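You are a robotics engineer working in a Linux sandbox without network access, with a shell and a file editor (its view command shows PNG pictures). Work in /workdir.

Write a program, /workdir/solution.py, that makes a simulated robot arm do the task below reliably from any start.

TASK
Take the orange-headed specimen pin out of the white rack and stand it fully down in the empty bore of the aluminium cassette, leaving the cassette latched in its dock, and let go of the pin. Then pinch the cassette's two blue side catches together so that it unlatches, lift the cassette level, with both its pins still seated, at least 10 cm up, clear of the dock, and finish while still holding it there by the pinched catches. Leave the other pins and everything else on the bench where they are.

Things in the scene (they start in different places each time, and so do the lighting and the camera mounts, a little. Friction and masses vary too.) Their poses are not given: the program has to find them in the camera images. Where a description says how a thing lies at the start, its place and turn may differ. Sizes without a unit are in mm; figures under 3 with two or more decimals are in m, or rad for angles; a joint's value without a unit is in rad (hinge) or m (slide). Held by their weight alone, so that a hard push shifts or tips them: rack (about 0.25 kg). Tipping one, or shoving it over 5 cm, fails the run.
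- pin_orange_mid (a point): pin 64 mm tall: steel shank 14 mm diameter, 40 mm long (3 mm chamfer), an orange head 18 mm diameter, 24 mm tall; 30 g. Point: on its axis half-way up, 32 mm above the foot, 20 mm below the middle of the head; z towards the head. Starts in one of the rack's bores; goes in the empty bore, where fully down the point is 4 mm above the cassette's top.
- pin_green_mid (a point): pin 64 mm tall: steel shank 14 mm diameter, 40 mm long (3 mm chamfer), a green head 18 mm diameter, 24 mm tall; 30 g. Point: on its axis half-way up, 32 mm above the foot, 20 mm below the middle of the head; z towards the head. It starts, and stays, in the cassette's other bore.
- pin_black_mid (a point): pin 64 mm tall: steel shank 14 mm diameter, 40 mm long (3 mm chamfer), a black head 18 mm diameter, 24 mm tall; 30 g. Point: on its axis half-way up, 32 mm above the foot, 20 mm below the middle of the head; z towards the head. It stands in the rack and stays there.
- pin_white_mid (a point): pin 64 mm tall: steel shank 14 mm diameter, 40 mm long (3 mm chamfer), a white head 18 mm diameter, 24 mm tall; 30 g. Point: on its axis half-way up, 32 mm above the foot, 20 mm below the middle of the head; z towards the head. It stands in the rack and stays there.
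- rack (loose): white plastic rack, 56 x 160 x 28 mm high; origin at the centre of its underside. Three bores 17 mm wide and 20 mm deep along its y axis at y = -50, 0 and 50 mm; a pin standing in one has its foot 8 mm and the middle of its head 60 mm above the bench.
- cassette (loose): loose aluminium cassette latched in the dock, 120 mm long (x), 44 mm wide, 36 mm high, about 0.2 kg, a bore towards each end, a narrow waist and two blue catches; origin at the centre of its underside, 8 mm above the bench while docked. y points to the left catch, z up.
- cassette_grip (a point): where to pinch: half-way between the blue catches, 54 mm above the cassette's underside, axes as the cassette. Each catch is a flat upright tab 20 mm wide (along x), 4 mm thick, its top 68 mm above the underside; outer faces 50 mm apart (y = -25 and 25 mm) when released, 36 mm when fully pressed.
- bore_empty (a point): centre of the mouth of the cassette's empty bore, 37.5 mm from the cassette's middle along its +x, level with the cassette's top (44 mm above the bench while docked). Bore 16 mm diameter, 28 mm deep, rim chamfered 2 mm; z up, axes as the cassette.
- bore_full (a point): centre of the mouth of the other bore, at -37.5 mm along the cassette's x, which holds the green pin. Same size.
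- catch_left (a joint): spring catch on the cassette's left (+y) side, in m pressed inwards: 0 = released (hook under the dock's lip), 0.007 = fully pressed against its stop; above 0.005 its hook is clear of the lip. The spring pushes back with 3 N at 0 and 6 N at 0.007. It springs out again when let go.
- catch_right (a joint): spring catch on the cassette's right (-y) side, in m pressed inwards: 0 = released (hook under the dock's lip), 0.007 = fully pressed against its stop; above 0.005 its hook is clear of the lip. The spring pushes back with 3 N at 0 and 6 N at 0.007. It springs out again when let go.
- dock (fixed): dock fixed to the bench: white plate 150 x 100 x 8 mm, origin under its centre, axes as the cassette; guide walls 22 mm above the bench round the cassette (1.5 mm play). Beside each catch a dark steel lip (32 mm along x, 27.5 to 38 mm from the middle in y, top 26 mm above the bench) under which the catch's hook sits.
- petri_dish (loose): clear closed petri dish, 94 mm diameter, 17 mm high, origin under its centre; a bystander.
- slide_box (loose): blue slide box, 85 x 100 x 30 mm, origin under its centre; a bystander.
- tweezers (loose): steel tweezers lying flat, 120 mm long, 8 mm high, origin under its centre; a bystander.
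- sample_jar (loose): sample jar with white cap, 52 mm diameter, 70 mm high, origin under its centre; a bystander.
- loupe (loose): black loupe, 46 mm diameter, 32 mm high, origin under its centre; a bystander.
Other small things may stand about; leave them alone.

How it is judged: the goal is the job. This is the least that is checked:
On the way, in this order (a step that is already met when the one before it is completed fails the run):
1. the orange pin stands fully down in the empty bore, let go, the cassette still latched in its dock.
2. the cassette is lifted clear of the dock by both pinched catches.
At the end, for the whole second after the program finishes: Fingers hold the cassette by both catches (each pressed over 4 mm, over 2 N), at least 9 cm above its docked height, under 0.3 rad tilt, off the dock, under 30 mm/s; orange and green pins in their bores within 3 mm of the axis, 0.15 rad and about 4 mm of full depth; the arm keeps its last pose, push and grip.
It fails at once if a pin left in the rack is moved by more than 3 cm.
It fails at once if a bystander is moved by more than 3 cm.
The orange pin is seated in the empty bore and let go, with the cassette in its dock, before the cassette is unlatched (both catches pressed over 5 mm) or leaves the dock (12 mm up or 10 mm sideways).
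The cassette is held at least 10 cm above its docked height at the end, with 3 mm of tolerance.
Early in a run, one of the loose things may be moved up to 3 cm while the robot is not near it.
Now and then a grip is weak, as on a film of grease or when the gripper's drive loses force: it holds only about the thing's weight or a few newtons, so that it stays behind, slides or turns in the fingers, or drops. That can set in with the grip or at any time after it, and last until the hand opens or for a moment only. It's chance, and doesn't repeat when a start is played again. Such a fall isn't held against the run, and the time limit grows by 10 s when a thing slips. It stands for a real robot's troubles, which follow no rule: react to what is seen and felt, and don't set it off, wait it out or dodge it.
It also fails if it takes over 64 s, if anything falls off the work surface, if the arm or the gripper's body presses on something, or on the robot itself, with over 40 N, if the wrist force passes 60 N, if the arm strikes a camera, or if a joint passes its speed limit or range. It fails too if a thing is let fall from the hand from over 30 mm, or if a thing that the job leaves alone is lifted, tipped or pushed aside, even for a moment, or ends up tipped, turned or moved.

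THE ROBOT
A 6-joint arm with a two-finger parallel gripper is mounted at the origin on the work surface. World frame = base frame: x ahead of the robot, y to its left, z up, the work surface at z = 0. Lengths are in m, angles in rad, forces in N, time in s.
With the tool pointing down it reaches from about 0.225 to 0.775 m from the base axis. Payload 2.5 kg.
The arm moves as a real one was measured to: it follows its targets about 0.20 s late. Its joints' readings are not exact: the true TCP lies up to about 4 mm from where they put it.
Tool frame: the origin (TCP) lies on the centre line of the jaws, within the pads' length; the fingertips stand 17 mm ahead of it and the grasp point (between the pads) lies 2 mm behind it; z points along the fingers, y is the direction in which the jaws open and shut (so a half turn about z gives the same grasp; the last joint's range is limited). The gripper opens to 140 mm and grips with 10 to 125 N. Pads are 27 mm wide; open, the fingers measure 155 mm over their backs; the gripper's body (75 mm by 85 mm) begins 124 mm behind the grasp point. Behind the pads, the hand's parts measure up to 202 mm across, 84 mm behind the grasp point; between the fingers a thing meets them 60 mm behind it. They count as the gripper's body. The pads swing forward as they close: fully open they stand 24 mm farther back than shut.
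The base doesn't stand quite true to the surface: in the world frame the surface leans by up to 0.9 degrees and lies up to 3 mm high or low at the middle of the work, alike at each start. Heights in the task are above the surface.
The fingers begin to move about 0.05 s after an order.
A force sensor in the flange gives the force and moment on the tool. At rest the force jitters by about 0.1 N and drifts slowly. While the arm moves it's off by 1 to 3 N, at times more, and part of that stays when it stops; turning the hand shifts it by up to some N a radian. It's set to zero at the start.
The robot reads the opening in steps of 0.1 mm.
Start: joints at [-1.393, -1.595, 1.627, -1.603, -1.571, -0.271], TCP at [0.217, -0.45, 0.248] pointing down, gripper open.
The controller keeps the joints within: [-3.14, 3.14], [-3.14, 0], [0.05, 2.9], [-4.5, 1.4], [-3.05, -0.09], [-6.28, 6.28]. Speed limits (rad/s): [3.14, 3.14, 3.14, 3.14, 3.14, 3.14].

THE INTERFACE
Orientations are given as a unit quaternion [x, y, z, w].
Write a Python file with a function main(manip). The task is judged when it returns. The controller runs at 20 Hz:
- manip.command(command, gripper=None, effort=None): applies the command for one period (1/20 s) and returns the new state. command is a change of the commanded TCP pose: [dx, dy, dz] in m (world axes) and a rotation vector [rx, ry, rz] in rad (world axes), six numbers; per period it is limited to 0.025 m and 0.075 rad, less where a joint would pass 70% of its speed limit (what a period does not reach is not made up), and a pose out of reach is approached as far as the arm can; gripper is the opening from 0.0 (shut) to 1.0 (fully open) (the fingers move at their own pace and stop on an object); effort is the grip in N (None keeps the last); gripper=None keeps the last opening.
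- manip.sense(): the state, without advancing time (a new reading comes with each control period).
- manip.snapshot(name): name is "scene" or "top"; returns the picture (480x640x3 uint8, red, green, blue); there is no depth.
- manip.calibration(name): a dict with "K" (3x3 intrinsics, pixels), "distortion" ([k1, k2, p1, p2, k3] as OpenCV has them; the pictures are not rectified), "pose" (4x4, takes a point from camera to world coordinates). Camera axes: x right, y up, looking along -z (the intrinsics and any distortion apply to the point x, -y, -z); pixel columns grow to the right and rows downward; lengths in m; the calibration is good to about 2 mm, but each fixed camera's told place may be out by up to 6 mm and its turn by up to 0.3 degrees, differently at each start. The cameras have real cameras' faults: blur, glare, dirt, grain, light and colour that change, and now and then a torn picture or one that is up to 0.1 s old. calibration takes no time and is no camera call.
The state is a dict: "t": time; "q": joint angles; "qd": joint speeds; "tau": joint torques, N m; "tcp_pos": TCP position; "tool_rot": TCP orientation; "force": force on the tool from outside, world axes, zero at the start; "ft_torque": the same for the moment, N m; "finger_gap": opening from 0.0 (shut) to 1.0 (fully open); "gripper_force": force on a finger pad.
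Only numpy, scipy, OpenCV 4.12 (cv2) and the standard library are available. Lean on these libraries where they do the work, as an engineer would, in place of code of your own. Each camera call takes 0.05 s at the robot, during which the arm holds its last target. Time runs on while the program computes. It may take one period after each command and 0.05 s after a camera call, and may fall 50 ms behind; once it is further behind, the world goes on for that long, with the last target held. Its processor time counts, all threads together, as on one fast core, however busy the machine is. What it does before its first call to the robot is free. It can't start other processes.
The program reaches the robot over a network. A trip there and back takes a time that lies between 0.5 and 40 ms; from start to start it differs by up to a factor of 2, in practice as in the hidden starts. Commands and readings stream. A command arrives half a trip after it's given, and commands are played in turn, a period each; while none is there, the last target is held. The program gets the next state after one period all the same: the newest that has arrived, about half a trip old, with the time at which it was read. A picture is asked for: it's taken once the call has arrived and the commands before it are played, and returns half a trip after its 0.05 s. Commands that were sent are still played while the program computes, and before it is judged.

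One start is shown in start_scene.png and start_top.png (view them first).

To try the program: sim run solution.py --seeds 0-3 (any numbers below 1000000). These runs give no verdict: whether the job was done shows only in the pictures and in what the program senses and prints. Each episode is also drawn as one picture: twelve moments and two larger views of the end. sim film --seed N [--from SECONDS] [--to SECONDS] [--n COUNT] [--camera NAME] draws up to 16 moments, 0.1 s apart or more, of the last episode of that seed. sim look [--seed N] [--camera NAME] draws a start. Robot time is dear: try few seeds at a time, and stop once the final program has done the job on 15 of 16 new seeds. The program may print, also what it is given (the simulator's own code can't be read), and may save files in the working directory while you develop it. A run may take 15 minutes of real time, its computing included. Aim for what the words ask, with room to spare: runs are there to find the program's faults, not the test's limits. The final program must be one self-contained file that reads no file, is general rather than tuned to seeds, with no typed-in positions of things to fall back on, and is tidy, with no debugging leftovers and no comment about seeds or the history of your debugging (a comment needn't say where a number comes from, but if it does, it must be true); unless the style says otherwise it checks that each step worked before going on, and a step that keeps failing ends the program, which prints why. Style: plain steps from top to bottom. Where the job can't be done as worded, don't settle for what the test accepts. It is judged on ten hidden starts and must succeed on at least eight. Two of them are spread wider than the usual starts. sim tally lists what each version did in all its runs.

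View /workdir/start_scene.png

View /workdir/start_top.png

```bash
cd /workdir; ls -la; sim --help; sim run --help; sim look --help; sim film --help; nproc; python3 -c "import cv2,scipy,numpy;print(cv2.__version__,scipy.__version__,numpy.__version__)"
```

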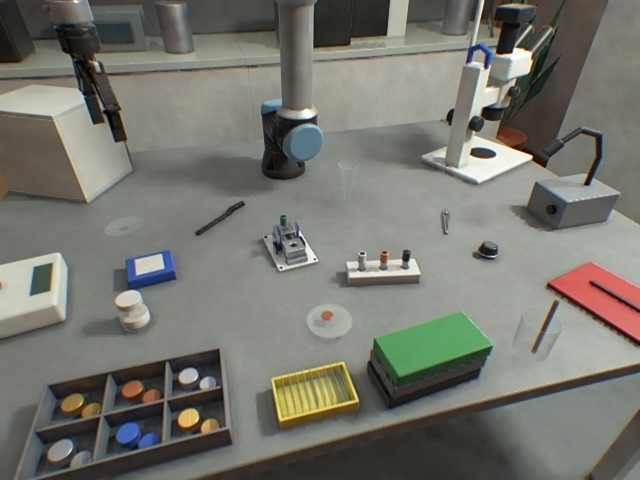

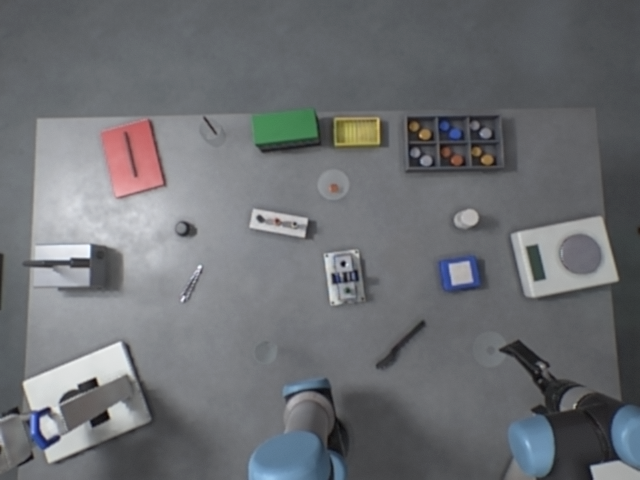

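```text
total 708
drwxr-xr-x  3 agent agent   4096 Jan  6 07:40 .
drwxr-xr-x 23 root  root    4096 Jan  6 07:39 ..
drwxr-xr-x  2 agent agent   4096 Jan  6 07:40 pics
-rw-r--r--  1 agent agent 363534 Jan  1  1970 start_scene.png
-rw-r--r--  1 agent agent 345297 Jan  1  1970 start_top.png
usage: sim [-h] {run,look,film,tally} ...

positional arguments:
  {run,look,film,tally}

options:
  -h, --help            show this help message and exit
usage: sim run [-h] [--seeds SEEDS] [--film] program

positional arguments:
  program

options:
  -h, --help     show this help message and exit
  --seeds SEEDS
  --film
usage: sim look [-h] [--seed SEED] [--camera CAMERA]

options:
  -h, --help       show this help message and exit
  --seed SEED
  --camera CAMERA
usage: sim film [-h] [--seed SEED] [--from START] [--to STOP] [--n N]
                [--camera CAMERA]

options:
  -h, --help       show this help message and exit
  --seed SEED
  --from START
  --to STOP
  --n N
  --camera CAMERA
4
4.12.0 1.16.1 2.3.5
```

```bash
cd /workdir; mkdir -p data; cat > grab.py <<'E'
import numpy as np, cv2, pickle, time, os, glob
def main(manip):
    d={}
    for n in ("scene","top"):
        d[n+"_cal"]=manip.calibration(n)
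        d[n]=[manip.snapshot(n) for _ in range(5)]
    d['s']=manip.sense()
    k=len(glob.glob('/workdir/data/g*.pkl'))
    print(k, os.getcwd())
    if k<2: print(d['scene_cal'],d['top_cal'],d['s'])
    pickle.dump(d,open('/workdir/data/g%03d.pkl'%k,'wb'))
E
time sim run grab.py --seeds 0-1; ls -la data pics
```

```text
seed 0: ran (2.18 s)
  peaks (forces smoothed over 0.04 s; joint_speed as a share of its limit): {'wrist_N': 0.02, 'joint_speed': 0.0}
  printed:
    0 /workdir
    {'K': array([[409.8,   0. , 316.8],
           [  0. , 409.8, 245.8],
           [  0. ,   0. ,   1. ]]), 'distortion': array([0.05, 0.  , 0.  , 0.  , 0.  ]), 'pose': array([[ 0.27393362, -0.60262036,  0.74953924,  1.25763981],
           [ 0.96174437,  0.17395467, -0.21163067, -0.2136141 ],
           [-0.0028529 ,  0.7788379 ,  0.62721877,  0.64900285],
           [ 0.        ,  0.        ,  0.        ,  1.        ]])} {'K': array([[423.28,   0.  , 319.5 ],
           [  0.  , 423.28, 239.5 ],
           [  0.  ,   0.  ,   1.  ]]), 'distortion': array([-0.05,  0.06,  0.  ,  0.  ,  0.  ]), 'pose': array([[-0.00731669,  0.99533496, -0.09620182,  0.45977304],
           [-0.99993391, -0.00642928,  0.00953123, -0.01955442],
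           [ 0.00886826,  0.0962652 ,  0.99531621,  1.20381247],
           [ 0.        ,  0.        ,  0.        ,  1.        ]])} {'t': 0.8583, 'q': array([-1.393296, -1.5945  ,  1.6272  , -1.6035  , -1.5708  , -0.271296]), 'qd': array([-7.28355587e-05, -1.14394466e-04, -1.13781807e-03,  6.99647377e-04,
           -3.80730988e-04, -1.56764217e-03]), 'tau': array([  0.23362543, -22.68375553, -23.73856687,  -2.68172295,
             0.04398375,  -0.02897228]), 'tcp_pos': array([ 0.21695034, -0.45048969,  0.24819886]), 'tool_rot': array([ 8.46723501e-01, -5.32033187e-01, -1.21765366e-07,  2.59449245e-06]), 'force': array([-0.01400798, -0.2042325 ,  0.07238297]), 'ft_torque': array([-0.01213832,  0.00403904, -0.01446575]), 'gripper_force': 0.0, 'finger_gap': 1.0004285714285712}
seed 1: ran (2.05 s)
  peaks (forces smoothed over 0.04 s; joint_speed as a share of its limit): {'wrist_N': 0.02, 'joint_speed': 0.0}
  printed:
    1 /workdir
    {'K': array([[409.8,   0. , 316.8],
           [  0. , 409.8, 245.8],
           [  0. ,   0. ,   1. ]]), 'distortion': array([0.05, 0.  , 0.  , 0.  , 0.  ]), 'pose': array([[ 3.08902929e-01, -5.71054178e-01,  7.60576168e-01,
             1.26024642e+00],
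           [ 9.51093512e-01,  1.85188913e-01, -2.47237130e-01,
            -2.35289221e-01],
           [ 3.35521993e-04,  7.99751332e-01,  6.00331321e-01,
             6.10762099e-01],
           [ 0.00000000e+00,  0.00000000e+00,  0.00000000e+00,
             1.00000000e+00]])} {'K': array([[423.28,   0.  , 319.5 ],
           [  0.  , 423.28, 239.5 ],
           [  0.  ,   0.  ,   1.  ]]), 'distortion': array([-0.05,  0.06,  0.  ,  0.  ,  0.  ]), 'pose': array([[-0.02007706,  0.99420158, -0.10564147,  0.44236975],
           [-0.99979064, -0.01954716,  0.00604911, -0.00883815],
           [ 0.00394905,  0.1057408 ,  0.99438588,  1.22488437],
           [ 0.        ,  0.        ,  0.        ,  1.        ]])} {'t': 0.7417, 'q': array([-1.393296, -1.5945  ,  1.6272  , -1.6035  , -1.5708  , -0.271296]), 'qd': array([ 0.00024484,  0.00036914, -0.00078942, -0.00142228,  0.00190763,
            0.00017466]), 'tau': array([ 2.31901567e-01, -2.26613320e+01, -2.37097037e+01, -2.63285036e+00,
            1.86434928e-02,  1.32311030e-02]), 'tcp_pos': array([ 0.21695034, -0.45048969,  0.24819886]), 'tool_rot': array([ 8.46723501e-01, -5.32033187e-01, -1.21765366e-07,  2.59449245e-06]), 'force': array([ 0.01764869, -0.12431668,  0.14244734]), 'ft_torque': array([-0.01061411,  0.00125771, -0.01304034]), 'gripper_force': 0.0, 'finger_gap': 1.0004285714285712}
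2 run
data:
total 18016
drwxr-xr-x 2 agent agent    4096 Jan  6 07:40 .
drwxr-xr-x 4 agent agent    4096 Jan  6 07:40 ..
-rw-r--r-- 1 agent agent 9217970 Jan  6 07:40 g000.pkl
-rw-r--r-- 1 agent agent 9217970 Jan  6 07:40 g001.pkl

pics:
total 8
drwxr-xr-x 2 agent agent 4096 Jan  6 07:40 .
drwxr-xr-x 4 agent agent 4096 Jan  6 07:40 ..

real	0m10.604s
user	0m0.022s
sys	0m0.014s
```

```bash
cd /workdir; sim run grab.py --seeds 2-19 | grep -c ran; cat > view.py <<'E'
import numpy as np, cv2, pickle,glob
fs=sorted(glob.glob('data/g*.pkl'))
for cam in ('top','scene'):
    ims=[pickle.load(open(f,'rb'))[cam][0][...,::-1] for f in fs[:9]]
    cv2.imwrite(f'{cam}_m.png',np.vstack([np.hstack(ims[i*3:i*3+3]) for i in range(3)]))
E
python3 view.py; ls pics
```

View /workdir/top_m.png

View /workdir/scene_m.png

```text
18
```

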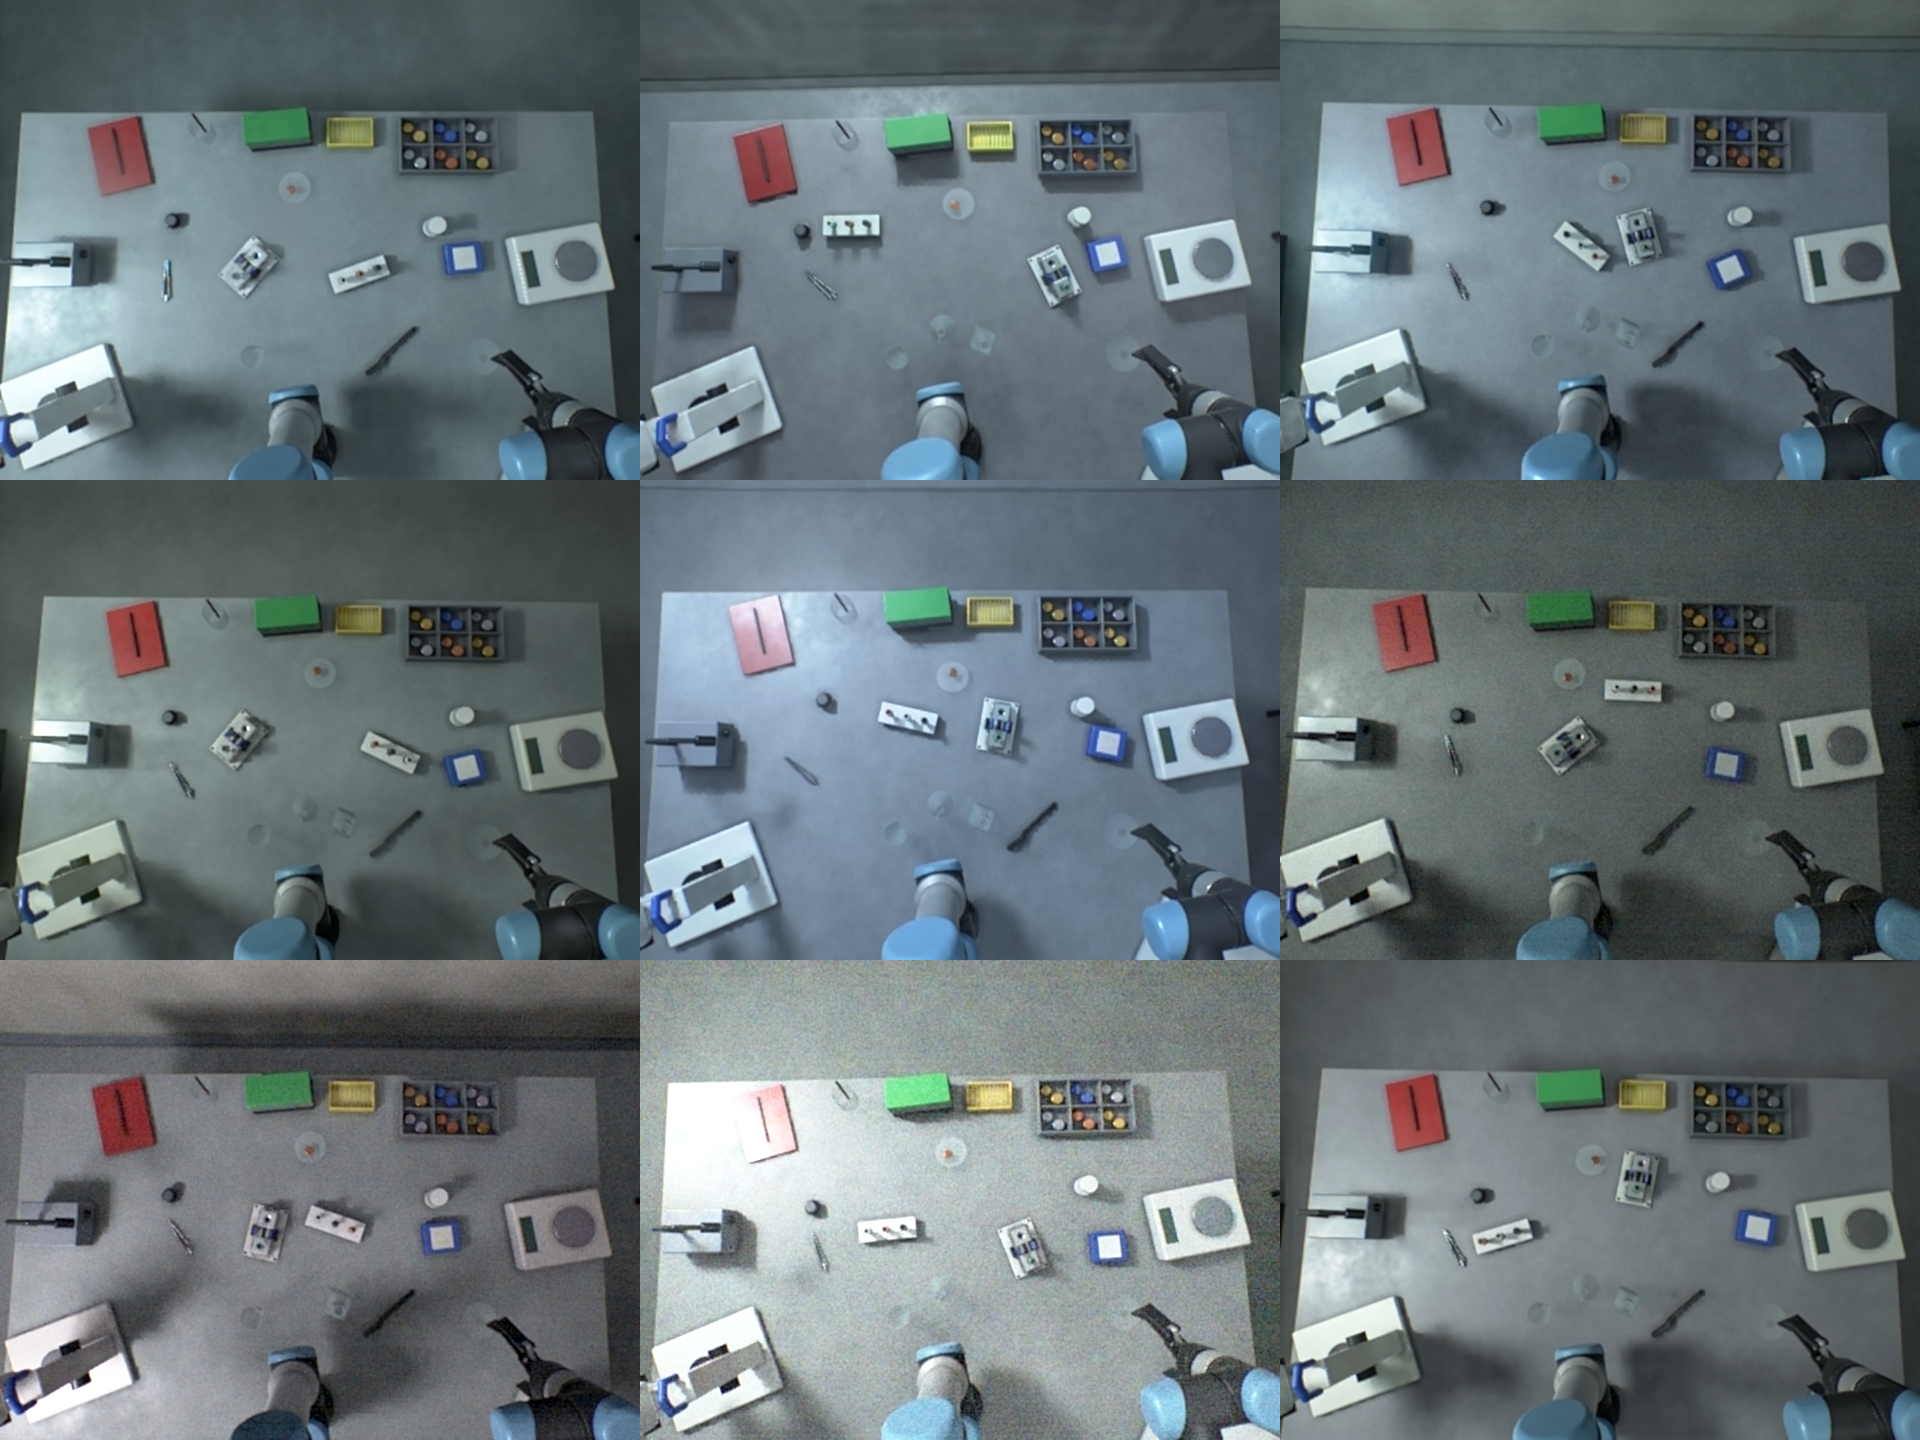

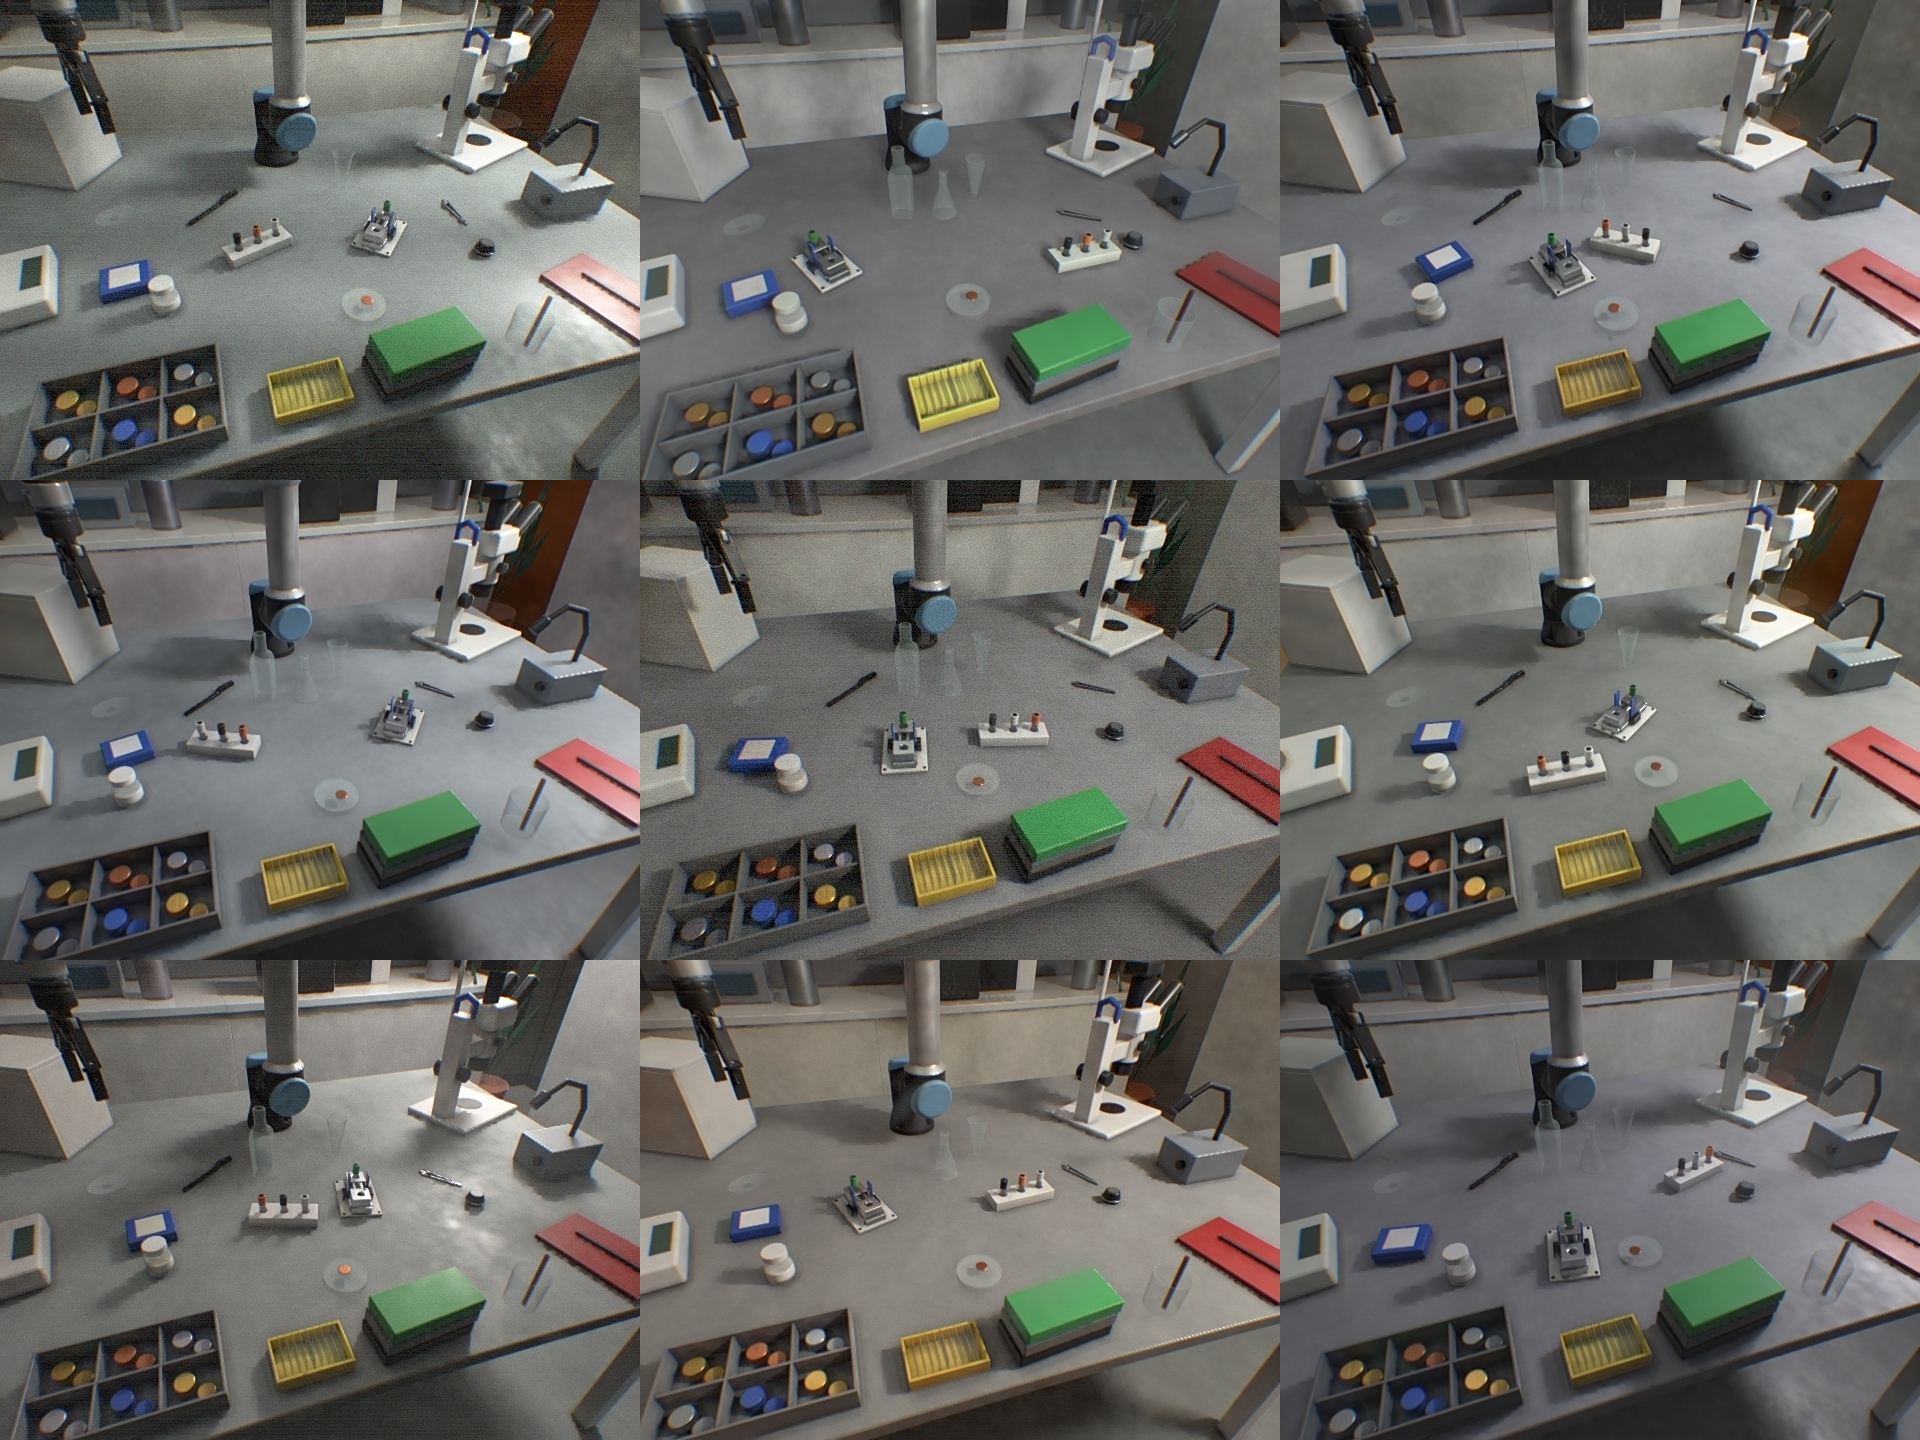

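```bash
cd /workdir; cat > view2.py <<'E'
import numpy as np, cv2, pickle,glob
fs=sorted(glob.glob('data/g*.pkl'))
T={0:((250,266),(360,273)),1:((415,276),(212,226)),4:((358,246),(268,240)),8:((360,218),(222,276))}
S={0:((380,230),(257,243)),1:((187,262),(444,252)),4:((264,266),(373,248)),8:((293,288),(413,207))}
rows=[]
for k in T:
    d=pickle.load(open(fs[k],'rb'))
    r=[]
    for cam,P in(('top',T),('scene',S)):
        im=np.mean(d[cam],0).astype(np.uint8)[...,::-1]
        for (x,y) in P[k]:
            r.append(cv2.resize(im[y-42:y+42,x-42:x+42],(462,462),interpolation=cv2.INTER_CUBIC))
    rows.append(np.hstack(r))
cv2.imwrite('z.png',np.vstack(rows))
E
python3 view2.py
```

View /workdir/z.png

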